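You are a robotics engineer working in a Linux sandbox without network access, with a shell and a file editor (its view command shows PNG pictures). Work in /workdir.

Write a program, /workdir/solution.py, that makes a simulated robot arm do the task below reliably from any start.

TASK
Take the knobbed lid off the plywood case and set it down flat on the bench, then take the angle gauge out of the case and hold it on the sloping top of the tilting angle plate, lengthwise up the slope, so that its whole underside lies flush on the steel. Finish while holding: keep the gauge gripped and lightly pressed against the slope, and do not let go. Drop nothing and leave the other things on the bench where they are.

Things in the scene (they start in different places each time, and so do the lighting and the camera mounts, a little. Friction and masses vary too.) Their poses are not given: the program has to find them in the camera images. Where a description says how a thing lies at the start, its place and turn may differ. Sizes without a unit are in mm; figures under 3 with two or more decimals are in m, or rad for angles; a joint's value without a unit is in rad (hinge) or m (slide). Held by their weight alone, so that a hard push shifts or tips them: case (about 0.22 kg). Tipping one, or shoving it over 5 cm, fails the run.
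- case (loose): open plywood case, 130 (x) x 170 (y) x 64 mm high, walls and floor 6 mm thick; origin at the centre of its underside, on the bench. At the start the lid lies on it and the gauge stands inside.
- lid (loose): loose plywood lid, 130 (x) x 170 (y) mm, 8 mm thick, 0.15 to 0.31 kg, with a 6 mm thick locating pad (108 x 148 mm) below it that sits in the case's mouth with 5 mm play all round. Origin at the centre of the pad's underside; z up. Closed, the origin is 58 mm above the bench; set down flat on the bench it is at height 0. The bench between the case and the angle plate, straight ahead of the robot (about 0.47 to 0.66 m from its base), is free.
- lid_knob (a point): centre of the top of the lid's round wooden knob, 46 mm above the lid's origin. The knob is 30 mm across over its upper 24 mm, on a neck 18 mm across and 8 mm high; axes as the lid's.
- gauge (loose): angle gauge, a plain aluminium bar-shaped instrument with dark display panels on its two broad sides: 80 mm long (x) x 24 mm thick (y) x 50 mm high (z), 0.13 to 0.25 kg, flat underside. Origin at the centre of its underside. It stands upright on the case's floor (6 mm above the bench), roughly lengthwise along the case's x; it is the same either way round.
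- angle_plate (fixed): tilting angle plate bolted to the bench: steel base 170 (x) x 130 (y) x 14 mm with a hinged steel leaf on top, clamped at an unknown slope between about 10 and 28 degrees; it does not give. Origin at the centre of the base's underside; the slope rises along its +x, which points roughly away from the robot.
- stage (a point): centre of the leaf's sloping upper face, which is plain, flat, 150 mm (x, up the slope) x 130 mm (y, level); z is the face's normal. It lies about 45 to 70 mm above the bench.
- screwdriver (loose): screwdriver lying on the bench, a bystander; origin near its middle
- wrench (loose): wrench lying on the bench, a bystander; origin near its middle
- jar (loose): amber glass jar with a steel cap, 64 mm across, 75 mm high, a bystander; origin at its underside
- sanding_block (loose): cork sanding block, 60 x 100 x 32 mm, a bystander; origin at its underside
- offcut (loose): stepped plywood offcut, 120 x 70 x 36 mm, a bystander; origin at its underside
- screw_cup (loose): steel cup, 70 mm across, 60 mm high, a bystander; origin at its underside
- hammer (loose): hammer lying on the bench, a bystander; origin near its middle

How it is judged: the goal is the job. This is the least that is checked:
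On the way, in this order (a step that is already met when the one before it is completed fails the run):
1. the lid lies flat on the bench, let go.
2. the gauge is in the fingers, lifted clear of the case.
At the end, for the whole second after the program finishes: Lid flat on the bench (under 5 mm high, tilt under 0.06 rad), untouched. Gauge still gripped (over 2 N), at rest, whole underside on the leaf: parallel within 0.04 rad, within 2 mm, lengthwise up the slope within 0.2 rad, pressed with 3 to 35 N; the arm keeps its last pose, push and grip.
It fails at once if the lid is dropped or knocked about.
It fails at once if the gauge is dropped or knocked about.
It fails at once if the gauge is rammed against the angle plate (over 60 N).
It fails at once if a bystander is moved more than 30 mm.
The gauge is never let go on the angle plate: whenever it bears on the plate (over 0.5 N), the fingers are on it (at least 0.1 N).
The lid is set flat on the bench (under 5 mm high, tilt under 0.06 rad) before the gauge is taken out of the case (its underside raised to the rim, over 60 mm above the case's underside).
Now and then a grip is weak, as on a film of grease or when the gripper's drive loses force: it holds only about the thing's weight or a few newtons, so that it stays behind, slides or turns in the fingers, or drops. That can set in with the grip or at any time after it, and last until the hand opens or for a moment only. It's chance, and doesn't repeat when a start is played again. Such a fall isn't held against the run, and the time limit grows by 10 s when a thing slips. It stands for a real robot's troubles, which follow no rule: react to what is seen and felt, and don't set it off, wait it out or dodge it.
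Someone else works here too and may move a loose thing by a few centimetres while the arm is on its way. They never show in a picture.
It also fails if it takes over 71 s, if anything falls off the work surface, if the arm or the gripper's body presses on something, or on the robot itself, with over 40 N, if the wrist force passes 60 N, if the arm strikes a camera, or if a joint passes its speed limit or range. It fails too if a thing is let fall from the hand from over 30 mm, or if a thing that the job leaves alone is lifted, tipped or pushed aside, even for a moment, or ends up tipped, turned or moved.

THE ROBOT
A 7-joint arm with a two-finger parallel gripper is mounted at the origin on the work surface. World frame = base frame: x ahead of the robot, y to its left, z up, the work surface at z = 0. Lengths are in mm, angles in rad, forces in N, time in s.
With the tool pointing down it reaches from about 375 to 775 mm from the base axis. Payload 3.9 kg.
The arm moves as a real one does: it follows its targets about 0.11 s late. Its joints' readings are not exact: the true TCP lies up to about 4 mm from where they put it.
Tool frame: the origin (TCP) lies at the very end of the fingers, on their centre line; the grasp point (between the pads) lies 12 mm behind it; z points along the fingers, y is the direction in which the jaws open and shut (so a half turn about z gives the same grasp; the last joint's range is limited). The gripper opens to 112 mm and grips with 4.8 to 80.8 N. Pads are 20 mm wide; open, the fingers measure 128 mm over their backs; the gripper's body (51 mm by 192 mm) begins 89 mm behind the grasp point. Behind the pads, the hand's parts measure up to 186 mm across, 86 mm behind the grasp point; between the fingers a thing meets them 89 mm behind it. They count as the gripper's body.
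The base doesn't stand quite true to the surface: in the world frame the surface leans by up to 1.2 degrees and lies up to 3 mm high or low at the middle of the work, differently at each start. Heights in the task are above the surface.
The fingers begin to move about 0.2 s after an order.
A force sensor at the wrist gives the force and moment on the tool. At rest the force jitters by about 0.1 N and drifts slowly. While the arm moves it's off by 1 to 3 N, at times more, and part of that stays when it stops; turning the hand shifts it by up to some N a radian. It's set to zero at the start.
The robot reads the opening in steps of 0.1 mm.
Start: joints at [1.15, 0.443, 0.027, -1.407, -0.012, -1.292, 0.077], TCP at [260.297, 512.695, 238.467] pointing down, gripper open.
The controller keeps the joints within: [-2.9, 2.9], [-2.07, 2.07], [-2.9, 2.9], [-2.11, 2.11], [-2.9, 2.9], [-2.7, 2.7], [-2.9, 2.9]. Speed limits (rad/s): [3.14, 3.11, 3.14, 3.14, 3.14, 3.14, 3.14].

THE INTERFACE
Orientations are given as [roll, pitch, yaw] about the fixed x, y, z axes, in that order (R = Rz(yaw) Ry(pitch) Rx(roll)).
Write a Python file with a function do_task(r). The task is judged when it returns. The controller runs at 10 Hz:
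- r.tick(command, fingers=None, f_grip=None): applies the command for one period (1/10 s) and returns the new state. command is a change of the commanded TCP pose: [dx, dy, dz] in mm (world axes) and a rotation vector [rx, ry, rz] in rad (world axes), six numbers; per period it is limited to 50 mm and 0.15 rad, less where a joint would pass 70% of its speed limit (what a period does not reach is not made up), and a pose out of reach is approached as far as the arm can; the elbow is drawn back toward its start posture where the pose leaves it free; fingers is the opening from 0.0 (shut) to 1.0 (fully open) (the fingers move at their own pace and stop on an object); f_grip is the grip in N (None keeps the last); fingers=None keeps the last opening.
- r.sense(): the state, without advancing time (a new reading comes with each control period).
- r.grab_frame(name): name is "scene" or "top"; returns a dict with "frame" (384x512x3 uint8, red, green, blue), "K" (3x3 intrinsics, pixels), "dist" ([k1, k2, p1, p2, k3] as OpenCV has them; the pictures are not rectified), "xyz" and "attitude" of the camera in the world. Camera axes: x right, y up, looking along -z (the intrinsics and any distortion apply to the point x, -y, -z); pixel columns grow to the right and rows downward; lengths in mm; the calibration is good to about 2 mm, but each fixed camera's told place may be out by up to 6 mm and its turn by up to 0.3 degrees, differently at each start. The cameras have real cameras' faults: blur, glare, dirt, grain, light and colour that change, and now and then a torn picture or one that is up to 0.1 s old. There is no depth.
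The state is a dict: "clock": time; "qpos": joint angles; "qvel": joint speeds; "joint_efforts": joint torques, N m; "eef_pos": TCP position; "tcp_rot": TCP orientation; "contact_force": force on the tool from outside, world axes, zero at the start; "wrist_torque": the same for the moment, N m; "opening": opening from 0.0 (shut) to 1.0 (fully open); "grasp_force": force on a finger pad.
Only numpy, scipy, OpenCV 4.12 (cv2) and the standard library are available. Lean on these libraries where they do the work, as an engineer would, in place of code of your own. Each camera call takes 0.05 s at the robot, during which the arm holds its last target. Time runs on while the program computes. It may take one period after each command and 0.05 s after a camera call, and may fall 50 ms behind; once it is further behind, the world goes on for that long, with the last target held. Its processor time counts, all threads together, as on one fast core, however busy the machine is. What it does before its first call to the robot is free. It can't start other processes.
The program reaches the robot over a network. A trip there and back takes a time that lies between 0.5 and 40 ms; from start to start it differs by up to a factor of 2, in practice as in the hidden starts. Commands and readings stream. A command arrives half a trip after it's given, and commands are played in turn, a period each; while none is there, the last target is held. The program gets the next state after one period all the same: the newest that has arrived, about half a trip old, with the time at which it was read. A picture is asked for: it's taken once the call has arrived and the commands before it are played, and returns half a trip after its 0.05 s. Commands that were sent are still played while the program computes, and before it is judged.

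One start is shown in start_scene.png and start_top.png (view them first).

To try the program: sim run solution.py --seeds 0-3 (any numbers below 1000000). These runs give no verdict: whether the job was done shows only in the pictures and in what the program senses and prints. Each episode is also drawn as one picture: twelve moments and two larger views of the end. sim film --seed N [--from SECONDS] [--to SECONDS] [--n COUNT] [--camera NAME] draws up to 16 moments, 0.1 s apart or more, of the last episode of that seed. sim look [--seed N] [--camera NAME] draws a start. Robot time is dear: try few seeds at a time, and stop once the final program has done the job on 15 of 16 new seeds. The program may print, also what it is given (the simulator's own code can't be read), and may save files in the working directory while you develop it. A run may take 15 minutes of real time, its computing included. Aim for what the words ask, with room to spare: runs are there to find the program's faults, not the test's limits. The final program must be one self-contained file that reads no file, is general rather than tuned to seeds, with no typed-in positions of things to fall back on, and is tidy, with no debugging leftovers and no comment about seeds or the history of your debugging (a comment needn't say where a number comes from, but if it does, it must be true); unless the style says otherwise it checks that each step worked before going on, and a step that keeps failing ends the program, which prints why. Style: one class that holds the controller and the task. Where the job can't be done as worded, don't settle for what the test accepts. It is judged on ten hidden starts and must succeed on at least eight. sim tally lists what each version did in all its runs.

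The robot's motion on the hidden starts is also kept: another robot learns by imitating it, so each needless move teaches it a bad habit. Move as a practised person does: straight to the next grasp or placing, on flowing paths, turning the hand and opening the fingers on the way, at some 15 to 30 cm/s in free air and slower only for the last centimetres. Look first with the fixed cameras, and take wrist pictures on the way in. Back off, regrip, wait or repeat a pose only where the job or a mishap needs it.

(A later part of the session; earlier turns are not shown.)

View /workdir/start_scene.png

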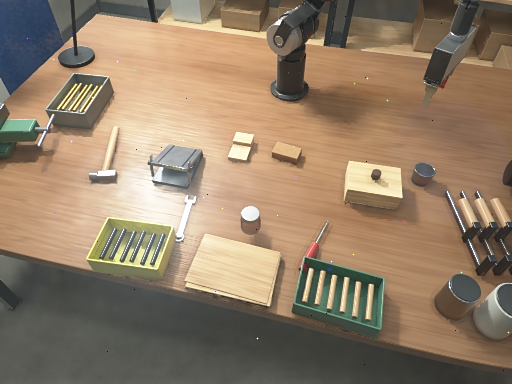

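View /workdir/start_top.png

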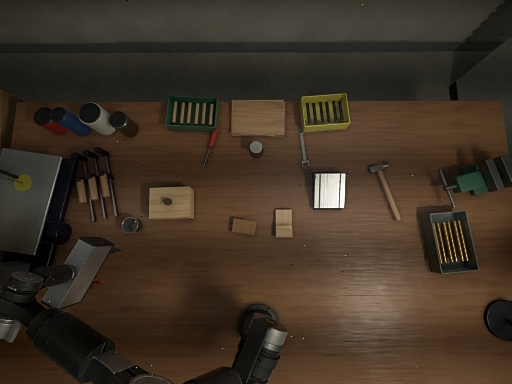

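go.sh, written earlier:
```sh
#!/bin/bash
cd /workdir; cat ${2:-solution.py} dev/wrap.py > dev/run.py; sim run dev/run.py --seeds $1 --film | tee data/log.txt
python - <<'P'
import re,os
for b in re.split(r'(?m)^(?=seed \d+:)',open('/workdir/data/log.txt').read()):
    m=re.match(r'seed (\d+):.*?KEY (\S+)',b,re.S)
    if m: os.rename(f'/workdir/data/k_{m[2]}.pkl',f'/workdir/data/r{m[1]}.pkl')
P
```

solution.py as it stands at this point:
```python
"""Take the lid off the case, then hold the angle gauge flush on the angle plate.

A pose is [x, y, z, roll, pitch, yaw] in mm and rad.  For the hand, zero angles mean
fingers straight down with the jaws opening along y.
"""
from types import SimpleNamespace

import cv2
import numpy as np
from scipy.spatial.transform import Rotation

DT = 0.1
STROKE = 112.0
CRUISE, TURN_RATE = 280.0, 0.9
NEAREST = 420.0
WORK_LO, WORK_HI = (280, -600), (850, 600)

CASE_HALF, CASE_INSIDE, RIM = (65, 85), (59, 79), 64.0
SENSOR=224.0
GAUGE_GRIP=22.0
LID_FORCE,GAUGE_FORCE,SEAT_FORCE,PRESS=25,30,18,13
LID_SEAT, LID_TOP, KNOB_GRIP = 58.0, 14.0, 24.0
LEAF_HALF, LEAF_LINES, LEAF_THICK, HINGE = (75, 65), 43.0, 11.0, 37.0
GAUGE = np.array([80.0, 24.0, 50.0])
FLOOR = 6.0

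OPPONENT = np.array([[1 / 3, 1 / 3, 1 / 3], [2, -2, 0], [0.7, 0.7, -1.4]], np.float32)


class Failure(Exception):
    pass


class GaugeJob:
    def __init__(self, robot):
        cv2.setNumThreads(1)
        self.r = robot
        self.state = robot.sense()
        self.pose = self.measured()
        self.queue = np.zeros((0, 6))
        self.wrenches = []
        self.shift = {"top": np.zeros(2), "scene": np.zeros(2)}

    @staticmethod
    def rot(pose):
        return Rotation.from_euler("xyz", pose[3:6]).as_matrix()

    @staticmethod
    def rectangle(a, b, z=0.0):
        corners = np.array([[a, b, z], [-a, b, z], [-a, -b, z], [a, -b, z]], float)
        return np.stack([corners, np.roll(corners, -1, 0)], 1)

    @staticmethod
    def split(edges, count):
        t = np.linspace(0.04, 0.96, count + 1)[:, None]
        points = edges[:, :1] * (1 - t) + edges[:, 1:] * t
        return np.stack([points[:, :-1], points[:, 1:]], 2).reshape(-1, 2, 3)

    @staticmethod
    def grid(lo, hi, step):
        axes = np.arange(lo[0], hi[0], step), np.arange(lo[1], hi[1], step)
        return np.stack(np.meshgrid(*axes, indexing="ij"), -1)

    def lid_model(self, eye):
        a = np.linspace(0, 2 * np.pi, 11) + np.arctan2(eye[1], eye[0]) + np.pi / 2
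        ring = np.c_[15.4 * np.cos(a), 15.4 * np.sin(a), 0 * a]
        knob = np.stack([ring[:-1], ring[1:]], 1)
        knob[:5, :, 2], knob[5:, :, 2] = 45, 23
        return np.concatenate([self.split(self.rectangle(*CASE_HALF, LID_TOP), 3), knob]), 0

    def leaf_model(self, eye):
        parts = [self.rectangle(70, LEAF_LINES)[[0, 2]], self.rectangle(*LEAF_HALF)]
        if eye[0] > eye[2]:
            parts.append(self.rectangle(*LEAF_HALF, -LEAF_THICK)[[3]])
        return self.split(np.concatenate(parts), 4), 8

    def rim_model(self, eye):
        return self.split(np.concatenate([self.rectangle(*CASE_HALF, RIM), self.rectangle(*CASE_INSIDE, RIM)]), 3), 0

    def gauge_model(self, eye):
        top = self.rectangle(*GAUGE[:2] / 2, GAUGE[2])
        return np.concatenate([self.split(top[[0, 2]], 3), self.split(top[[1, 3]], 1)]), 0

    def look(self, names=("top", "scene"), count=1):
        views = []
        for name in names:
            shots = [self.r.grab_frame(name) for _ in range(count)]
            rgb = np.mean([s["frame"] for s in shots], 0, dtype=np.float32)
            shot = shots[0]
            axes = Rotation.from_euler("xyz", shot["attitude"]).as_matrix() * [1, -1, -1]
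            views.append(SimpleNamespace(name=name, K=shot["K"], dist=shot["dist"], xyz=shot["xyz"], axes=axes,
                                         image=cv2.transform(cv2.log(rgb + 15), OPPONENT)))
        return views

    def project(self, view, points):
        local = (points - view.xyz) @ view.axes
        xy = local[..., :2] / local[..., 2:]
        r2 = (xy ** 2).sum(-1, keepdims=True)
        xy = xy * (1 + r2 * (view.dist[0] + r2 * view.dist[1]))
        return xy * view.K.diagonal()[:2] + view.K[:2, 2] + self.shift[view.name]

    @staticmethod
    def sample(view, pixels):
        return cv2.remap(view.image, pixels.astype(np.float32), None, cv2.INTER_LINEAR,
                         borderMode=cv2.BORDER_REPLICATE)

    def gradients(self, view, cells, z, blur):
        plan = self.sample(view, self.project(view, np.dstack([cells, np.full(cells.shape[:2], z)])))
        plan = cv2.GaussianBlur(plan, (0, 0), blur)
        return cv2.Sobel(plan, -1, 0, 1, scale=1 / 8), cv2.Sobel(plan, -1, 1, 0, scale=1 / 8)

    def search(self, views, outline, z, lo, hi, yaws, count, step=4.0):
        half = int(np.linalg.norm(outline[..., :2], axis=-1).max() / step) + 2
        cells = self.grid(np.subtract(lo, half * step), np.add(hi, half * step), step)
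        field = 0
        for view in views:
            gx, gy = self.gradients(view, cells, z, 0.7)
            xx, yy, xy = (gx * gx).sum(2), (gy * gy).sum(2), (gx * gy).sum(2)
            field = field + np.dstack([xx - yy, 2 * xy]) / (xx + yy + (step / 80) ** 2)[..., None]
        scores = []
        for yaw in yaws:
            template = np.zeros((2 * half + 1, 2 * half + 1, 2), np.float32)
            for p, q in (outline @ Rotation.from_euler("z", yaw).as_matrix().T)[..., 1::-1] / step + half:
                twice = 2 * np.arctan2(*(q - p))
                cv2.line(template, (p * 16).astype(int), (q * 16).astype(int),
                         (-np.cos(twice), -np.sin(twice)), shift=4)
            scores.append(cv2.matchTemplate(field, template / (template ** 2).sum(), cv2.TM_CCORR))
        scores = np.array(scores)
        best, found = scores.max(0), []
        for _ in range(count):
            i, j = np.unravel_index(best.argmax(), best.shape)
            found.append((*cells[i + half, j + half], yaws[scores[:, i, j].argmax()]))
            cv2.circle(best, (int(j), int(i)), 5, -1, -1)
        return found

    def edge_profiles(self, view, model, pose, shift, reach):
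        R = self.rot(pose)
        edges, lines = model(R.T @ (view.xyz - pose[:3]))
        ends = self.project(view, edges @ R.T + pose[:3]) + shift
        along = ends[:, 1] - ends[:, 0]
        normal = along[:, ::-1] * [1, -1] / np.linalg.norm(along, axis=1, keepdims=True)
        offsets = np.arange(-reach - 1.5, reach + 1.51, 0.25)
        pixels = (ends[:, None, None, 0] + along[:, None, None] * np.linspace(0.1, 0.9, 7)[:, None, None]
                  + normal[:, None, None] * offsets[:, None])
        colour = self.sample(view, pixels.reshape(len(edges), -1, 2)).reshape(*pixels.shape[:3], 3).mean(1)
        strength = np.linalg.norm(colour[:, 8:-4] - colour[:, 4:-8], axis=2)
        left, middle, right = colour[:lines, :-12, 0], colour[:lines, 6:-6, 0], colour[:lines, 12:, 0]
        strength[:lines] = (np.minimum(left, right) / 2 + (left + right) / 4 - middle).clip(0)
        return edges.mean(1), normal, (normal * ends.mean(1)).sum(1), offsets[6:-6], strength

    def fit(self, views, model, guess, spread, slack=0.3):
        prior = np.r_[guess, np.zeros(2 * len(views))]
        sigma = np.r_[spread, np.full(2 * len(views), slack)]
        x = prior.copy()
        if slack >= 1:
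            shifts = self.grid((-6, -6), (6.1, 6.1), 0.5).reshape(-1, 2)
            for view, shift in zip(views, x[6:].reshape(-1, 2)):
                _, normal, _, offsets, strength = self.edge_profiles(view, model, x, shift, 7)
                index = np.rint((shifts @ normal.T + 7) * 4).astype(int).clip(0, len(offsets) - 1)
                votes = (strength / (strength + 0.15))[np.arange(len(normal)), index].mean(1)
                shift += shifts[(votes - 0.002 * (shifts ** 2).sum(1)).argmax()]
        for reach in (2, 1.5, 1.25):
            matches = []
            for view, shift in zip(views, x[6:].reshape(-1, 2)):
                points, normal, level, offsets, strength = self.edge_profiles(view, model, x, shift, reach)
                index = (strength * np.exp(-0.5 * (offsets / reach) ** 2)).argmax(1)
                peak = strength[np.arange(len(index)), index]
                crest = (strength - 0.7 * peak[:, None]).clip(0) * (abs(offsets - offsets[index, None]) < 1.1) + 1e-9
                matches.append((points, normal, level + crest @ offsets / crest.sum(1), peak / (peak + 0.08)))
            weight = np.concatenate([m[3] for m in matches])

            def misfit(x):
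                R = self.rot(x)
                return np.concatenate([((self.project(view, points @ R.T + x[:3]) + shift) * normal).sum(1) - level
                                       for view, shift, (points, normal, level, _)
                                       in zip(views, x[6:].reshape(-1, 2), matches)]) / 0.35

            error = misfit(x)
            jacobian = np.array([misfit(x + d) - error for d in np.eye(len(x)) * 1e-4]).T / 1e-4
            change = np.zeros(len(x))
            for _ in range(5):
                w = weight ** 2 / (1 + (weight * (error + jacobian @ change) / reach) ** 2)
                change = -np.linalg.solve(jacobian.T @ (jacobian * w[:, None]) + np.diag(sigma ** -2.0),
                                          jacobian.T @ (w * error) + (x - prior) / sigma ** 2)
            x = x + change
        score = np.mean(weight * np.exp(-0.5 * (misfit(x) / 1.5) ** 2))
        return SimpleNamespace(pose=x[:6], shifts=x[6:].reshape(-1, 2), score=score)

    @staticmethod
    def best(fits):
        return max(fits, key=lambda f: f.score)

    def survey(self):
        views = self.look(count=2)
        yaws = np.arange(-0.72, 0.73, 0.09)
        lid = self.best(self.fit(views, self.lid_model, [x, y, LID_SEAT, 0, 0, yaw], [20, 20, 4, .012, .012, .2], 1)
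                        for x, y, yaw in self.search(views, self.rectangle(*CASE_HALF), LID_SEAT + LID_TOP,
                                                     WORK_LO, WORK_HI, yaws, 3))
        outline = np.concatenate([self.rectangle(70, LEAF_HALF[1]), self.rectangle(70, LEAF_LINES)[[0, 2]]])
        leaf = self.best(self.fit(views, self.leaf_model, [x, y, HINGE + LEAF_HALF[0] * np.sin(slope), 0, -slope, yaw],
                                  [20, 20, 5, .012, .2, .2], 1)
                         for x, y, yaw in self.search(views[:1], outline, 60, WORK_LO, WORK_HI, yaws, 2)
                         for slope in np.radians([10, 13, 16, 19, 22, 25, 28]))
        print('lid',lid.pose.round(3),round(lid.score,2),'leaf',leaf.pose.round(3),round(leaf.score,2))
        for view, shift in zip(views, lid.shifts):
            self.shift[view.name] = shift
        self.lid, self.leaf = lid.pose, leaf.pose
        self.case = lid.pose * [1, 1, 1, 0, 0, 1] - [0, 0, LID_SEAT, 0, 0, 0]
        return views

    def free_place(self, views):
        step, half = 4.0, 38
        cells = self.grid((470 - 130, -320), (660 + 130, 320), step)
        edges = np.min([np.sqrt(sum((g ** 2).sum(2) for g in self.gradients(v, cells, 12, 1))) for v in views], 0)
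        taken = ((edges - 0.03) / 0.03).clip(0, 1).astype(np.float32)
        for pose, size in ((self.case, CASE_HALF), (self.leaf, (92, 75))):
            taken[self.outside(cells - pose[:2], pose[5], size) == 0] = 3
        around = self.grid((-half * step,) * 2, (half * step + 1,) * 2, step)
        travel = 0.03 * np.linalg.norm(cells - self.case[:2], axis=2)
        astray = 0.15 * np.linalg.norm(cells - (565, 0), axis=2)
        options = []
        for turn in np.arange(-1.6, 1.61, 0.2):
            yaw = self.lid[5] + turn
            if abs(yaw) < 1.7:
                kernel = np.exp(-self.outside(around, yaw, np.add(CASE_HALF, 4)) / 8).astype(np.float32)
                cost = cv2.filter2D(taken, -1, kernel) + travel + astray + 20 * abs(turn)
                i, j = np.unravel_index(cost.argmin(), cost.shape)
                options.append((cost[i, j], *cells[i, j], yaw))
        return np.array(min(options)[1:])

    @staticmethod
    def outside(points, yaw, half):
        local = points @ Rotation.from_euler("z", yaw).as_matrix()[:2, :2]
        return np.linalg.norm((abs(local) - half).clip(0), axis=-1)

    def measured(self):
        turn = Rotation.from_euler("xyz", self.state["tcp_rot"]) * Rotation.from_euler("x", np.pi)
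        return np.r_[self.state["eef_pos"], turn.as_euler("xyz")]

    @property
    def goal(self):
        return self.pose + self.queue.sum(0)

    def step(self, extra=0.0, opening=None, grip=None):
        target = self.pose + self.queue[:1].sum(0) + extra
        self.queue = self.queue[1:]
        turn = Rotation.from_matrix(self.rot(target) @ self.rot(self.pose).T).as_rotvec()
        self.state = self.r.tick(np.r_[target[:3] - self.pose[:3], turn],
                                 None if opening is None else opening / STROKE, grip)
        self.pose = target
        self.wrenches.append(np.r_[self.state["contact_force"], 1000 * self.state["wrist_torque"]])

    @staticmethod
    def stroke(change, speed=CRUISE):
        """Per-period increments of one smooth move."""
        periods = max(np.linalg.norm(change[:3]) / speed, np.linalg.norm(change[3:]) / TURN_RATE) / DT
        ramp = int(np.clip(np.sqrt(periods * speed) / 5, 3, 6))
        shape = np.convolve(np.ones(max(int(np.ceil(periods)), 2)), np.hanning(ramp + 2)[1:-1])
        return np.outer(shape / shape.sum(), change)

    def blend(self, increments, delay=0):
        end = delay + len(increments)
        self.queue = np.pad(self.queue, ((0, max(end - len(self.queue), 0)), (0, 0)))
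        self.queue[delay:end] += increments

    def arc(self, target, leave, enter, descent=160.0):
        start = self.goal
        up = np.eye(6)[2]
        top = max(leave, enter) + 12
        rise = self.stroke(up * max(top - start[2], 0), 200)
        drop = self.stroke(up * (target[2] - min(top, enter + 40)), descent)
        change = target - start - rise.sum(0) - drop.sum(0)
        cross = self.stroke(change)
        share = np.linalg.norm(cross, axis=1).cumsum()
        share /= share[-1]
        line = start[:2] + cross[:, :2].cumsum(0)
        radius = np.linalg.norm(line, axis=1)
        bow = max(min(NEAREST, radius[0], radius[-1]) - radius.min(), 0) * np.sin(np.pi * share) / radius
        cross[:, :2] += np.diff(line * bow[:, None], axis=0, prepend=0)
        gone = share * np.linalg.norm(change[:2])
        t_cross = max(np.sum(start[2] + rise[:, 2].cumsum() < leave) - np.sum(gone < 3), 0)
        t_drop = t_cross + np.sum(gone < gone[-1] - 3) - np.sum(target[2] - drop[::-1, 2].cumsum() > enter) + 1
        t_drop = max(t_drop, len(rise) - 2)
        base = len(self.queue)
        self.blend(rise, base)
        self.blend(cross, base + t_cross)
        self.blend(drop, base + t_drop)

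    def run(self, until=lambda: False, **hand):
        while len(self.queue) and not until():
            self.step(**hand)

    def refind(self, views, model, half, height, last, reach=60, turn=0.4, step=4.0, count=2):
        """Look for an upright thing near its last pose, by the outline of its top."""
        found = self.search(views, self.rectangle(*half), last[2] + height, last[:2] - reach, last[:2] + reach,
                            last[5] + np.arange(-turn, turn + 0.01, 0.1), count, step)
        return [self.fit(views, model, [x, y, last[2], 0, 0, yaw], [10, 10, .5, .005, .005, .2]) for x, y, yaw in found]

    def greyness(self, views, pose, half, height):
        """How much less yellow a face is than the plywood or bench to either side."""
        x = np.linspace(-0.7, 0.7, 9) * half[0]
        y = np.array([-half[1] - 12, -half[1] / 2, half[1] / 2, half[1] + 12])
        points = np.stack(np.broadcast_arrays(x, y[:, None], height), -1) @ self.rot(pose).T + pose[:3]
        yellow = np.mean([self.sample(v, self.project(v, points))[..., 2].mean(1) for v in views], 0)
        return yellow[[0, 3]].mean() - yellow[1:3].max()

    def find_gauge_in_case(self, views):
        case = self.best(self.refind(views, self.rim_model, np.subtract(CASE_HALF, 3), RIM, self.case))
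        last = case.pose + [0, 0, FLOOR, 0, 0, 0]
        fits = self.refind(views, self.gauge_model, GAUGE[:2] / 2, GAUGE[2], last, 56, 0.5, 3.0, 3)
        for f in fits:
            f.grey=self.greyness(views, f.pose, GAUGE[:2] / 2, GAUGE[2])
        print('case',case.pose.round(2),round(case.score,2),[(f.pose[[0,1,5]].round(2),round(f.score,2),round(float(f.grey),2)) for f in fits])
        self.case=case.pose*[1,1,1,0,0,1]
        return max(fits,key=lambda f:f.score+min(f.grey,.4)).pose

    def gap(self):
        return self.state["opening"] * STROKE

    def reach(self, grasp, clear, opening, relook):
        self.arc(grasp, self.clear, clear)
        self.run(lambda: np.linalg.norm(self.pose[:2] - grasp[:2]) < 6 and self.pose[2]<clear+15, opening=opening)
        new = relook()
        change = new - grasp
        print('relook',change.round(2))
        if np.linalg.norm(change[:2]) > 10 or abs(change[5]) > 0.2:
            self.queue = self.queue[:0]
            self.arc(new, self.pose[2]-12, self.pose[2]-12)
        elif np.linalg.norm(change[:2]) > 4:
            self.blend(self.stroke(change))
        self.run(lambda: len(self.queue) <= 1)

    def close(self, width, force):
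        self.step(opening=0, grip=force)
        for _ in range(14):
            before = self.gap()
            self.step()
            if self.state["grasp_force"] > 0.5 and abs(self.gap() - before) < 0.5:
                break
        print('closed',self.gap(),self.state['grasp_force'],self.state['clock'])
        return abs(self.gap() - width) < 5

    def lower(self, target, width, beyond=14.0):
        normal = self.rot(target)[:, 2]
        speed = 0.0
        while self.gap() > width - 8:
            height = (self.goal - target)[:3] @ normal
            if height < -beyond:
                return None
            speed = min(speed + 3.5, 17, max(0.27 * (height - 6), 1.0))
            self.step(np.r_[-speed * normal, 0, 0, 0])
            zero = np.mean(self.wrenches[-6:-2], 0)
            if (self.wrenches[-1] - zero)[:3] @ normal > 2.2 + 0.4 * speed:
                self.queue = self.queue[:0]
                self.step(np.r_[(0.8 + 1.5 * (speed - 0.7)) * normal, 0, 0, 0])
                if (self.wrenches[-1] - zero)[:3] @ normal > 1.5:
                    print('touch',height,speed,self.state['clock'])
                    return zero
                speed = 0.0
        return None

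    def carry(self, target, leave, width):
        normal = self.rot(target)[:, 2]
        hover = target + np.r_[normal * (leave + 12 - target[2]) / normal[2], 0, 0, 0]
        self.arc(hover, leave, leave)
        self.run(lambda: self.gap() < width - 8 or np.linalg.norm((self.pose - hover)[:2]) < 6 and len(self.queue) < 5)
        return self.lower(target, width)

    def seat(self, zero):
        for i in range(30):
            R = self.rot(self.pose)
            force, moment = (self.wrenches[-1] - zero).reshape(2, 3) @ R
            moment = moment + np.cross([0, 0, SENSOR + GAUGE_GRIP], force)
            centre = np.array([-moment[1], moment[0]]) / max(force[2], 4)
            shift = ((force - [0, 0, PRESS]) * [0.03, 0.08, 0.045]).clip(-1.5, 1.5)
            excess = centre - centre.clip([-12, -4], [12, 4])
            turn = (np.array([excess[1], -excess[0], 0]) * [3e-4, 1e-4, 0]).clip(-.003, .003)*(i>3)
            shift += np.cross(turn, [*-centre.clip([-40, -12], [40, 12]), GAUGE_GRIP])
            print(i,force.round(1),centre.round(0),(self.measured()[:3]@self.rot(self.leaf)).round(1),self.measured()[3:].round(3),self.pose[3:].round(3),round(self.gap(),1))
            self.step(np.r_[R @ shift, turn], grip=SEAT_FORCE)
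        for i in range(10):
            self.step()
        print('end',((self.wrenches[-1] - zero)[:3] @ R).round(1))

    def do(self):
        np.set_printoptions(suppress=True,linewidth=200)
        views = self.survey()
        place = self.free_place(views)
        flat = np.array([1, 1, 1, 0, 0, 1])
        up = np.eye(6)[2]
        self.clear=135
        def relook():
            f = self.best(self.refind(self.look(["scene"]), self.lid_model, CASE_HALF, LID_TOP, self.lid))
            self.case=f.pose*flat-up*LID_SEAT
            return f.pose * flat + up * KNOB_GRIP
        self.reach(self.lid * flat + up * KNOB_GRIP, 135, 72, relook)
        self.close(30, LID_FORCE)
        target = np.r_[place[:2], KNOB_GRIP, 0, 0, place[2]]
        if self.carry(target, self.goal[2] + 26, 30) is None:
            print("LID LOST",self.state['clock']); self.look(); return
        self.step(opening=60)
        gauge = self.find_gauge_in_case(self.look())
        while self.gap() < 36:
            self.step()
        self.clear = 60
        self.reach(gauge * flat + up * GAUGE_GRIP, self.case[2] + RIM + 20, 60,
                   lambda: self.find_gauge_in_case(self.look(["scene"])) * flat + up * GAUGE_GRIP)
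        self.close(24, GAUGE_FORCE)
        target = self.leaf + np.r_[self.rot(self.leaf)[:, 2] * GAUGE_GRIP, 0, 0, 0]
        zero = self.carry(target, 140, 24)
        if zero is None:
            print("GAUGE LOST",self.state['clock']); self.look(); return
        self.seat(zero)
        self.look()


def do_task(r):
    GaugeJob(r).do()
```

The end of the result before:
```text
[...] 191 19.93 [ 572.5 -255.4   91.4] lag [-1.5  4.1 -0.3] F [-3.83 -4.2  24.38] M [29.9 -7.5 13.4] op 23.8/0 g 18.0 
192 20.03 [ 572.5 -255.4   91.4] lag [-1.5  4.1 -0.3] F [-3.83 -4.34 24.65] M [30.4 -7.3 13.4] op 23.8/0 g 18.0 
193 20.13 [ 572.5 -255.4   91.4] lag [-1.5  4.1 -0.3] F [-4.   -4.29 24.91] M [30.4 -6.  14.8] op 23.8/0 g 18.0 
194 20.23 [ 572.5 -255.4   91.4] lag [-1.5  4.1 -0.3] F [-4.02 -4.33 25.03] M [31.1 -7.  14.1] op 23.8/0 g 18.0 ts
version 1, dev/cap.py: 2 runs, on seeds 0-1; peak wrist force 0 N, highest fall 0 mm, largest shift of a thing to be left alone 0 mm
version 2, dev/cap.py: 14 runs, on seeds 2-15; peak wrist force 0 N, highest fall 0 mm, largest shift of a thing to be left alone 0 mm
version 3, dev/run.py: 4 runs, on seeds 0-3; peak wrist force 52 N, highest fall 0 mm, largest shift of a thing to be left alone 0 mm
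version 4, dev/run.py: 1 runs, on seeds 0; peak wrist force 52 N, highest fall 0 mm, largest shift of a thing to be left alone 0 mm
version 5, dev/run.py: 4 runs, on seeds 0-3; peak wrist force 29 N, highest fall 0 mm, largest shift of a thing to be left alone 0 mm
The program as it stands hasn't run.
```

```bash
cd /workdir; cat > solution.py <<'E'
"""Take the lid off the case, then hold the angle gauge flush on the angle plate.

Things are found by fitting their edges in the two fixed cameras.  Moves are overlapping
smooth strokes, and every set-down ends by feel.  A pose is [x, y, z, roll, pitch, yaw] in
mm and rad; for the hand, zero angles mean fingers straight down, jaws opening along y.
"""
from types import SimpleNamespace

import cv2
import numpy as np
from scipy.spatial.transform import Rotation

# Robot
DT = 0.1
STROKE = 112.0                  # full opening of the jaws
FINGER = 8.0                    # thickness of a finger
SENSOR = 224.0                  # the force sensor lies this far behind the TCP
CRUISE, TURN_RATE = 280.0, 0.9  # mm/s, rad/s
NEAREST = 420.0                 # paths bow outward to keep this far from the base axis
WORK_LO, WORK_HI = (280, -600), (850, 600)

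# Things (HALF: half the length and width)
CASE_HALF, CASE_INSIDE, RIM, FLOOR = (65, 85), (59, 79), 64.0, 6.0
LID_SEAT, LID_TOP, KNOB = 58.0, 14.0, 30.0
LEAF_HALF, LEAF_THICK = (75, 65), 11.0
LEAF_LINES = 43.0               # two dark lines run up the leaf, this far from its middle
LEAF_FOOT = 33.0                # height of the leaf's lower edge
GAUGE = np.array([80.0, 24.0, 50.0])
FREE_MIDDLE = (565, 0)          # middle of the strip of bench that the task calls free

# Handling
KNOB_GRIP, GAUGE_GRIP = 24.0, 23.0  # TCP height above the held thing's underside
OVERHEAD = 140.0                # TCP height that clears everything, gauge in hand
GRIP, PRESS = 22.0, 14.0        # N
ATTEMPTS = 4

UP = np.eye(6)[2]
LEVEL = np.array([1, 1, 1, 0, 0, 1])
OPPONENT = np.array([[1 / 3, 1 / 3, 1 / 3], [2, -2, 0], [0.7, 0.7, -1.4]], np.float32)


class GaugeJob:
    """The controller and the task."""

    def __init__(self, robot):
        cv2.setNumThreads(1)
        self.r = robot
        self.state = robot.sense()
        turn = Rotation.from_euler("xyz", self.state["tcp_rot"]) * Rotation.from_euler("x", np.pi)
        self.pose = np.r_[self.state["eef_pos"], turn.as_euler("xyz")]  # as commanded
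        self.home = self.pose.copy()
        self.queue = np.zeros((0, 6))  # planned change of pose, one row per period
        self.wrenches = []             # wrist readings, N and N mm
        self.shift = {"top": np.zeros(2), "scene": np.zeros(2)}  # pixels that make the cameras agree
        self.lid = self.case = self.leaf = self.gauge = None

    # ------------------------------------------------------------------ geometry

    @staticmethod
    def rot(pose):
        return Rotation.from_euler("xyz", pose[3:6]).as_matrix()

    def above(self, pose, height):
        """The pose moved along its own z."""
        return pose + np.r_[self.rot(pose)[:, 2] * height, 0, 0, 0]

    @staticmethod
    def rectangle(a, b, z=0.0):
        """The edges of a level rectangle: +y side, -x end, -y side, +x end."""
        corners = np.array([[a, b, z], [-a, b, z], [-a, -b, z], [a, -b, z]], float)
        return np.stack([corners, np.roll(corners, -1, 0)], 1)

    @staticmethod
    def split(edges, count):
        t = np.linspace(0.04, 0.96, count + 1)[:, None]
        points = edges[:, :1] * (1 - t) + edges[:, 1:] * t
        return np.stack([points[:, :-1], points[:, 1:]], 2).reshape(-1, 2, 3)

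    @staticmethod
    def grid(lo, hi, step):
        axes = np.arange(lo[0], hi[0], step), np.arange(lo[1], hi[1], step)
        return np.stack(np.meshgrid(*axes, indexing="ij"), -1)

    @staticmethod
    def outside(points, yaw, half):
        """Distance of points from a turned rectangle about the origin."""
        local = points @ Rotation.from_euler("z", yaw).as_matrix()[:2, :2]
        return np.linalg.norm((abs(local) - half).clip(0), axis=-1)

    # A model gives the edges seen from `eye` (in the thing's own frame) and how many of
    # them, from the first on, are thin dark lines rather than steps in colour.

    def lid_model(self, eye):
        angle = np.linspace(0, 2 * np.pi, 11) + np.arctan2(eye[1], eye[0]) + np.pi / 2
        ring = 15.4 * np.c_[np.cos(angle), np.sin(angle), 0 * angle]
        knob = np.stack([ring[:-1], ring[1:]], 1)
        knob[:5, :, 2], knob[5:, :, 2] = 45, 23  # far half of its top, near half of its foot
        return np.concatenate([self.split(self.rectangle(*CASE_HALF, LID_TOP), 3), knob]), 0

    def leaf_model(self, eye):
        parts = [self.rectangle(70, LEAF_LINES)[[0, 2]], self.rectangle(*LEAF_HALF)]
        if eye[0] > eye[2]:
            parts.append(self.rectangle(*LEAF_HALF, -LEAF_THICK)[[3]])
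        return self.split(np.concatenate(parts), 4), 8

    def rim_model(self, eye):
        rims = [self.rectangle(*half, RIM) for half in (CASE_HALF, CASE_INSIDE)]
        return self.split(np.concatenate(rims), 3), 0

    def gauge_model(self, eye):
        top = self.rectangle(*GAUGE[:2] / 2, GAUGE[2])
        return np.concatenate([self.split(top[[0, 2]], 3), self.split(top[[1, 3]], 2)]), 0

    # -------------------------------------------------------------------- vision

    def look(self, names=("top", "scene"), count=1):
        """Pictures in log colour: brightness, red-green, yellow-blue."""
        views = []
        for name in names:
            shots = [self.r.grab_frame(name) for _ in range(count)]
            rgb = np.mean([shot["frame"] for shot in shots], 0, dtype=np.float32)
            shot = shots[0]
            axes = Rotation.from_euler("xyz", shot["attitude"]).as_matrix() * [1, -1, -1]
            views.append(SimpleNamespace(name=name, K=shot["K"], dist=shot["dist"], xyz=shot["xyz"], axes=axes,
                                         image=cv2.transform(cv2.log(rgb + 15), OPPONENT)))
        return views

    def project(self, view, points):
        local = (points - view.xyz) @ view.axes
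        xy = local[..., :2] / local[..., 2:]
        r2 = (xy ** 2).sum(-1, keepdims=True)
        xy = xy * (1 + r2 * (view.dist[0] + r2 * view.dist[1]))
        return xy * view.K.diagonal()[:2] + view.K[:2, 2] + self.shift[view.name]

    @staticmethod
    def sample(view, pixels):
        return cv2.remap(view.image, pixels.astype(np.float32), None, cv2.INTER_LINEAR,
                         borderMode=cv2.BORDER_REPLICATE)

    def gradients(self, view, cells, z, blur):
        """Colour gradients along x and y of the picture laid onto the level plane at z."""
        plan = self.sample(view, self.project(view, np.dstack([cells, np.full(cells.shape[:2], z)])))
        plan = cv2.GaussianBlur(plan, (0, 0), blur)
        return cv2.Sobel(plan, -1, 0, 1, scale=1 / 8), cv2.Sobel(plan, -1, 1, 0, scale=1 / 8)

    def search(self, views, outline, z, lo, hi, yaws, count, step=4.0):
        """The best few (x, y, yaw) at which edges run along a level outline at height z."""
        half = int(np.linalg.norm(outline[..., :2], axis=-1).max() / step) + 2
        cells = self.grid(np.subtract(lo, half * step), np.add(hi, half * step), step)
        field = 0
        for view in views:
            gx, gy = self.gradients(view, cells, z, 0.7)
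            xx, yy, xy = (gx * gx).sum(2), (gy * gy).sum(2), (gx * gy).sum(2)
            field = field + np.dstack([xx - yy, 2 * xy]) / (xx + yy + (step / 80) ** 2)[..., None]
        scores = []
        for yaw in yaws:
            template = np.zeros((2 * half + 1, 2 * half + 1, 2), np.float32)
            for p, q in (outline @ Rotation.from_euler("z", yaw).as_matrix().T)[..., 1::-1] / step + half:
                twice = 2 * np.arctan2(*(q - p))
                cv2.line(template, (p * 16).astype(int), (q * 16).astype(int),
                         (-np.cos(twice), -np.sin(twice)), shift=4)
            scores.append(cv2.matchTemplate(field, template / (template ** 2).sum(), cv2.TM_CCORR))
        scores = np.array(scores)
        best, found = scores.max(0), []
        for _ in range(count):
            i, j = np.unravel_index(best.argmax(), best.shape)
            found.append((*cells[i + half, j + half], yaws[scores[:, i, j].argmax()]))
            cv2.circle(best, (int(j), int(i)), 5, -1, -1)
        return found

    def edge_profiles(self, view, model, pose, shift, reach):
        """Edge strength in the picture across each model edge, to `reach` pixels either side."""
        R = self.rot(pose)
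        edges, lines = model(R.T @ (view.xyz - pose[:3]))
        ends = self.project(view, edges @ R.T + pose[:3]) + shift
        along = ends[:, 1] - ends[:, 0]
        normal = along[:, ::-1] * [1, -1] / np.linalg.norm(along, axis=1, keepdims=True)
        offsets = np.arange(-reach - 1.5, reach + 1.51, 0.25)
        pixels = (ends[:, None, None, 0] + along[:, None, None] * np.linspace(0.1, 0.9, 7)[:, None, None]
                  + normal[:, None, None] * offsets[:, None])
        colour = self.sample(view, pixels.reshape(len(edges), -1, 2)).reshape(*pixels.shape[:3], 3).mean(1)
        strength = np.linalg.norm(colour[:, 8:-4] - colour[:, 4:-8], axis=2)
        left, middle, right = colour[:lines, :-12, 0], colour[:lines, 6:-6, 0], colour[:lines, 12:, 0]
        strength[:lines] = (np.minimum(left, right) / 2 + (left + right) / 4 - middle).clip(0)
        return edges.mean(1), normal, (normal * ends.mean(1)).sum(1), offsets[6:-6], strength

    def fit(self, views, model, guess, spread, align=False):
        """Draw a model onto the pictures' edges; `spread` is how far the guess may be out.

        Each picture may also slide a little, or with `align` by its camera's whole error.
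        The score, 0 to 1, tells how much of the model found an edge.
        """
        prior = np.r_[guess, np.zeros(2 * len(views))]
        sigma = np.r_[spread, np.full(2 * len(views), 1.0 if align else 0.3)]
        x = prior.copy()
        if align:
            slides = self.grid((-6, -6), (6.1, 6.1), 0.5).reshape(-1, 2)
            for view, shift in zip(views, x[6:].reshape(-1, 2)):
                _, normal, _, offsets, strength = self.edge_profiles(view, model, x, shift, 7)
                index = np.rint((slides @ normal.T + 7) * 4).astype(int).clip(0, len(offsets) - 1)
                votes = (strength / (strength + 0.15))[np.arange(len(normal)), index].mean(1)
                shift += slides[(votes - 0.002 * (slides ** 2).sum(1)).argmax()]
        for reach in (2, 1.5, 1.25):
            matches = [self.match(view, model, x, shift, reach) for view, shift in zip(views, x[6:].reshape(-1, 2))]
            weight = np.concatenate([match.weight for match in matches])
            error = self.misfit(matches, x)
            jacobian = np.array([self.misfit(matches, x + d) - error for d in np.eye(len(x)) * 1e-4]).T / 1e-4
            change = np.zeros(len(x))
            for _ in range(5):
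                w = weight ** 2 / (1 + (weight * (error + jacobian @ change) / reach) ** 2)
                change = -np.linalg.solve(jacobian.T @ (jacobian * w[:, None]) + np.diag(sigma ** -2.0),
                                          jacobian.T @ (w * error) + (x - prior) / sigma ** 2)
            x = x + change
        score = np.mean(weight * np.exp(-0.5 * (self.misfit(matches, x) / 1.5) ** 2))
        return SimpleNamespace(pose=x[:6], shifts=x[6:].reshape(-1, 2), score=score)

    def match(self, view, model, pose, shift, reach):
        """The picture's edge next to each model edge, to a fraction of a pixel."""
        points, normal, level, offsets, strength = self.edge_profiles(view, model, pose, shift, reach)
        index = (strength * np.exp(-0.5 * (offsets / reach) ** 2)).argmax(1)
        peak = strength[np.arange(len(index)), index]
        crest = (strength - 0.7 * peak[:, None]).clip(0) * (abs(offsets - offsets[index, None]) < 1.1) + 1e-9
        return SimpleNamespace(view=view, points=points, normal=normal, weight=peak / (peak + 0.08),
                               level=level + crest @ offsets / crest.sum(1))

    def misfit(self, matches, x):
        """Distance of the model's edges from their matches, in units of the edge noise."""
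        R = self.rot(x)
        return np.concatenate([((self.project(m.view, m.points @ R.T + x[:3]) + shift) * m.normal).sum(1) - m.level
                               for m, shift in zip(matches, x[6:].reshape(-1, 2))]) / 0.35

    @staticmethod
    def best(fits):
        return max(fits, key=lambda fit: fit.score)

    def survey(self):
        """Find the lid and the leaf in the whole work area, and line the cameras up on the lid."""
        yaws = np.arange(-0.72, 0.73, 0.09)
        outline = np.concatenate([self.rectangle(70, LEAF_HALF[1]), self.rectangle(70, LEAF_LINES)[[0, 2]]])
        for _ in range(ATTEMPTS):
            views = self.look(count=2)
            found = self.search(views, self.rectangle(*CASE_HALF), LID_SEAT + LID_TOP, WORK_LO, WORK_HI, yaws, 3)
            lid = self.best(self.fit(views, self.lid_model, [x, y, LID_SEAT, 0, 0, yaw],
                                     [20, 20, 3.5, 0.012, 0.012, 0.2], align=True) for x, y, yaw in found)
            if lid.score < 0.5:
                continue
            for view, shift in zip(views, lid.shifts):
                self.shift[view.name] += shift
            found = self.search(views[:1], outline, 60, WORK_LO, WORK_HI, yaws, 2)
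            leaf = self.best(self.fit(views, self.leaf_model,
                                      [x, y, LEAF_FOOT + LEAF_HALF[0] * np.sin(slope), 0, -slope, yaw],
                                      [20, 20, 3.5, 0.012, 0.2, 0.2], align=True)
                             for x, y, yaw in found for slope in np.radians(np.arange(10, 29, 3)))
            print('lid',lid.pose.round(3),round(lid.score,2),'leaf',leaf.pose.round(3),round(leaf.score,2)) #DBG
            if leaf.score > 0.5:
                self.lid, self.leaf = lid.pose * LEVEL, leaf.pose
                self.case = self.lid - UP * LID_SEAT
                return views
        raise RuntimeError("the lid and the angle plate could not both be found")

    def near(self, views, model, half, height, last, reach, turn, step):
        """Fits of an upright thing about its last pose; the first starts from that very pose."""
        found = self.search(views, self.rectangle(*half), last[2] + height, last[:2] - reach, last[:2] + reach,
                            last[5] + np.arange(-turn, turn + 0.01, 0.1), 3, step)
        fits = [self.fit(views, model, [x, y, last[2], 0, 0, yaw], [10, 10, 0.5, 0.005, 0.005, 0.2])
                for x, y, yaw in [last[[0, 1, 5]], *found]]
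        fits[0].score += 0.05
        return fits

    def greyness(self, views, pose, half, height):
        """How much less yellow a face is than the wood to either side of it."""
        x = np.linspace(-0.7, 0.7, 9) * half[0]
        y = np.array([-half[1] - 12, -half[1] / 2, half[1] / 2, half[1] + 12])
        points = np.stack(np.broadcast_arrays(x, y[:, None], height), -1) @ self.rot(pose).T + pose[:3]
        yellow = np.mean([self.sample(view, self.project(view, points))[..., 2].mean(1) for view in views], 0)
        return yellow[[0, 3]].mean() - yellow[1:3].max()

    def track_lid(self, views):
        """Update the lid's pose if it is seen near where it was."""
        fit = self.best(self.near(views, self.lid_model, CASE_HALF, LID_TOP, self.lid, 70, 0.4, 4.0))
        print('track lid',(fit.pose-self.lid).round(2),round(fit.score,2)) #DBG
        if fit.score > 0.5:
            self.lid = fit.pose * LEVEL
        return fit.score > 0.5

    def track_gauge(self, views):
        """Update the gauge's pose if it is seen standing near where it was."""
        fits = self.near(views, self.gauge_model, GAUGE[:2] / 2, GAUGE[2], self.gauge, 66, 0.6, 3.0)
        for fit in fits:
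            fit.score += min(self.greyness(views, fit.pose, GAUGE[:2] / 2, GAUGE[2]), 0.3)
        fit = self.best(fits)
        print('track gauge',(fit.pose-self.gauge).round(2),np.round([f.score for f in fits],2)) #DBG
        if fit.score > 0.6:
            self.gauge = fit.pose * LEVEL
        return fit.score > 0.6

    def free_place(self, views):
        """A pose for the lid on the bench, as clear of everything as can be."""
        step, span = 4.0, 152
        cells = self.grid(np.subtract(FREE_MIDDLE, (225, 320)), np.add(FREE_MIDDLE, (225, 320)), step)
        edges = np.min([np.sqrt(sum((g ** 2).sum(2) for g in self.gradients(view, cells, 12, 1)))
                        for view in views], 0)
        taken = (edges / 0.03 - 1).clip(0, 1).astype(np.float32)
        for pose, half in ((self.case, CASE_HALF), (self.leaf, (92, 75))):
            taken[self.outside(cells - pose[:2], pose[5], half) == 0] = 3
        around = self.grid((-span, -span), (span + 1, span + 1), step)
        travel = (0.03 * np.linalg.norm(cells - self.lid[:2], axis=2)
                  + 0.15 * np.linalg.norm(cells - FREE_MIDDLE, axis=2))
        options = []
        for turn in np.arange(-1.6, 1.61, 0.2):
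            yaw = self.lid[5] + turn
            if abs(yaw) < 1.7:
                footprint = np.exp(-self.outside(around, yaw, np.add(CASE_HALF, 4)) / 8).astype(np.float32)
                cost = cv2.filter2D(taken, -1, footprint) + travel + 20 * abs(turn)
                i, j = np.unravel_index(cost.argmin(), cost.shape)
                options.append((cost[i, j], *cells[i, j], 0, 0, 0, yaw))
        print('place',np.round(min(options),2)) #DBG
        return np.array(min(options)[1:])

    # -------------------------------------------------------------------- motion

    @property
    def goal(self):
        return self.pose + self.queue.sum(0)

    @property
    def gap(self):
        return self.state["opening"] * STROKE

    def step(self, extra=0.0, opening=None):
        """Play one period of the plan, plus an extra change of pose."""
        target = self.pose + self.queue[:1].sum(0) + extra
        self.queue = self.queue[1:]
        turn = Rotation.from_matrix(self.rot(target) @ self.rot(self.pose).T).as_rotvec()
        self.state = self.r.tick(np.r_[target[:3] - self.pose[:3], turn],
                                 None if opening is None else opening / STROKE, GRIP)
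        self.pose = target
        self.wrenches.append(np.r_[self.state["contact_force"], 1000 * np.asarray(self.state["wrist_torque"])])

    def run(self, until=lambda: False, opening=None):
        while len(self.queue) and not until():
            self.step(opening=opening)

    @staticmethod
    def stroke(change, speed=CRUISE):
        """One smooth move, as a change of pose per period."""
        periods = max(np.linalg.norm(change[:3]) / speed, np.linalg.norm(change[3:]) / TURN_RATE) / DT
        ramp = int(np.clip(np.sqrt(periods * speed) / 5, 3, 6))
        shape = np.convolve(np.ones(max(int(np.ceil(periods)), 2)), np.hanning(ramp + 2)[1:-1])
        return np.outer(shape / shape.sum(), change)

    def blend(self, stroke, delay=0):
        end = delay + len(stroke)
        self.queue = np.pad(self.queue, ((0, max(end - len(self.queue), 0)), (0, 0)))
        self.queue[delay:end] += stroke

    def brake(self):
        self.queue = np.outer([0.5, 0.2], self.queue[:1].sum(0))

    def arc(self, target, leave, enter):
        """Plan rise, crossing and descent as one flowing path.

        The hand moves sideways only above `leave` as it sets out and above `enter` as it arrives.
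        """
        start, now = self.goal, len(self.queue)
        top = max(leave, enter) + 12
        rise = self.stroke(UP * max(top - start[2], 0), 200)
        descent = self.stroke(UP * (target[2] - min(top, enter + 40)), 160)
        change = target - start - rise.sum(0) - descent.sum(0)
        cross = self.stroke(change)
        share = (np.linalg.norm(cross, axis=1) + 1e-9).cumsum()
        share /= share[-1]
        line = start[:2] + cross[:, :2].cumsum(0)
        radius = np.linalg.norm(line, axis=1)
        bow = max(min(NEAREST, radius[0], radius[-1]) - radius.min(), 0) * np.sin(np.pi * share) / radius
        cross[:, :2] += np.diff(line * bow[:, None], axis=0, prepend=0)
        gone = share * (np.linalg.norm(change[:2]) + 60 * np.linalg.norm(change[3:]))
        t_cross = max(np.sum(start[2] + rise[:, 2].cumsum() < leave) - np.sum(gone < 3), 0)
        t_down = (t_cross + np.sum(gone < gone[-1] - 3) + 1
                  - np.sum(target[2] - descent[::-1, 2].cumsum() > enter))
        self.blend(rise, now)
        self.blend(cross, now + t_cross)
        self.blend(descent, now + max(t_down, len(rise) - 2))

    def holding(self, width):
        return self.gap > width - 7

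    def pick(self, grasp, track, width, opening, leave, enter):
        """Go to grasp(), with a last look on the way in, and grip; tell whether that worked."""
        target = grasp()
        self.arc(target, leave, enter)
        self.run(lambda: np.linalg.norm((self.goal - self.pose)[:2]) < 6 and self.pose[2] < enter + 15, opening)
        if not any(track(self.look(["scene"])) for _ in range(2)):
            self.brake()
            return False
        change = grasp() - target
        if np.linalg.norm(change[:2]) > 10 or abs(change[5]) > 0.25:
            self.queue = self.queue[:0]
            self.arc(target + change, enter - 12, enter - 12)
        elif np.linalg.norm(change[:2]) > 4:
            self.blend(self.stroke(change))
        free = np.mean(self.wrenches[-3:], 0)[2]
        self.run(lambda: len(self.queue) <= 1 or self.wrenches[-1][2] > free + 10)
        if self.wrenches[-1][2] > free + 10:
            self.queue = self.queue[:0]
            self.step(UP * 20)
            return False
        self.step(opening=0)
        for _ in range(14):
            before = self.gap
            self.step()
            if self.state["grasp_force"] > 0.5 and abs(self.gap - before) < 0.5:
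                break
        print('closed',round(self.gap,1),round(self.state['grasp_force'],1),self.state['clock']) #DBG
        return abs(self.gap - width) < 5

    def carry(self, target, leave, width):
        """Bring the held thing over `target` and lower it along the target's z until it touches.

        Returns the wrist's reading just before the touch, or None if the thing was lost or met nothing.
        """
        normal = self.rot(target)[:, 2]
        hover = self.above(target, (leave + 12 - target[2]) / normal[2])
        self.arc(hover, leave, leave)
        self.run(lambda: not self.holding(width)
                 or len(self.queue) < 5 and np.linalg.norm((self.pose - hover)[:2]) < 6)
        speed = 0.0  # mm per period
        while self.holding(width) and (height := (self.goal - target)[:3] @ normal) > -16:
            speed = min(speed + 3.5, 17, max(0.27 * (height - 4), 1.0))
            self.step(np.r_[-speed * normal, 0, 0, 0])
            free = np.mean(self.wrenches[-6:-2], 0)
            push = (self.wrenches[-1] - free)[:3] @ normal
            if push > 2.0 + 0.4 * speed:
                self.queue = self.queue[:0]
                self.step(np.r_[(0.07 * push + 1.5 * speed - 1) * normal, 0, 0, 0])
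                if (self.wrenches[-1] - free)[:3] @ normal > 1.5:
                    print('touch',round(height,1),round(speed,1),round(push,1),self.state['clock']) #DBG
                    return free
                speed = 0.0
        print('LOST',self.gap,self.pose.round(1),self.state['clock']) #DBG
        self.brake()
        return None

    def release(self, width):
        while self.gap < width + 6:
            self.step(opening=60)

    def seat(self, free):
        """Press the gauge on the leaf and rock it until the load bears well inside its underside."""
        start, loads, calm = self.pose, [], 0
        for i in range(70):
            R = self.rot(self.pose)
            force, moment = (self.wrenches[-1] - free).reshape(2, 3) @ R
            moment = moment + np.cross([0, 0, SENSOR + GAUGE_GRIP], force)
            loads.append([-moment[1], moment[0], force[2]])
            recent = np.mean(loads[-2:], 0)
            centre = recent[:2] / max(recent[2], 5)  # of pressure, on the underside
            print(i,force.round(1),centre.round(0),((self.pose-start)[:3]@R).round(1),(self.pose-start)[3:].round(3),round(self.state['grasp_force'],1),calm) #DBG
            slack = 1.0 if calm else 0.0
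            if (abs(force[2] - PRESS) < 3 + 4 * slack and (abs(centre) < [24 + 6 * slack, 8 + 2 * slack]).all()):
                calm += 1
                if calm > 5 and np.ptp(np.array(loads)[-5:, 2]) < 2.0:
                    return True
                self.step()
                continue
            calm = 0
            excess = (centre - centre.clip([-15, -5], [15, 5])) * (force[2] > 7)
            turn = (np.array([excess[1], -excess[0], 0]) * [4e-4, 1.2e-4, 0]).clip(-0.003, 0.003)
            move = np.cross(turn, [*-centre.clip(-GAUGE[:2] / 2, GAUGE[:2] / 2), GAUGE_GRIP])
            move[2] += np.clip(0.04 * (force[2] - PRESS), -0.6, 1.5)
            self.step(np.r_[R @ move, turn])
        return False

    # ---------------------------------------------------------------------- task

    def do(self):
        np.set_printoptions(suppress=True,linewidth=200) #DBG
        place = self.free_place(self.survey())
        ok = self.pick(lambda: self.above(self.lid, KNOB_GRIP), self.track_lid, KNOB, 72, OVERHEAD, OVERHEAD)
        self.case = self.lid - UP * LID_SEAT
        if not ok or self.carry(self.above(place, KNOB_GRIP), self.goal[2] + 26, KNOB) is None:
            return self.mishap()
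        self.step(opening=60)
        self.gauge = self.case + UP * FLOOR
        self.track_gauge(self.look())
        self.release(KNOB)
        ok = self.pick(lambda: self.above(self.gauge, GAUGE_GRIP), self.track_gauge, GAUGE[1], 60, 60, self.case[2] + RIM + 22)
        free = self.carry(self.above(self.leaf, GAUGE_GRIP), OVERHEAD, GAUGE[1]) if ok else None
        if free is None:
            return self.mishap()
        print('SEATED',self.seat(free),self.state['clock'])
        for _ in range(10): self.step() #DBG
        print('end',((self.wrenches[-1] - free)[:3] @ self.rot(self.pose)).round(1)) #DBG
        self.look() #DBG

    def mishap(self):
        print('MISHAP')
        self.arc(self.goal*[1,1,0,0,0,1]+UP*152, OVERHEAD, OVERHEAD); self.run(opening=60); self.look(count=2)
        self.arc(self.home, OVERHEAD, self.home[2]-12); self.run(opening=60); self.look(count=2)


def do_task(r):
    GaugeJob(r).do()
E
dev/go.sh 4-15 | grep -v -e drawn -e KEY -e printed
```

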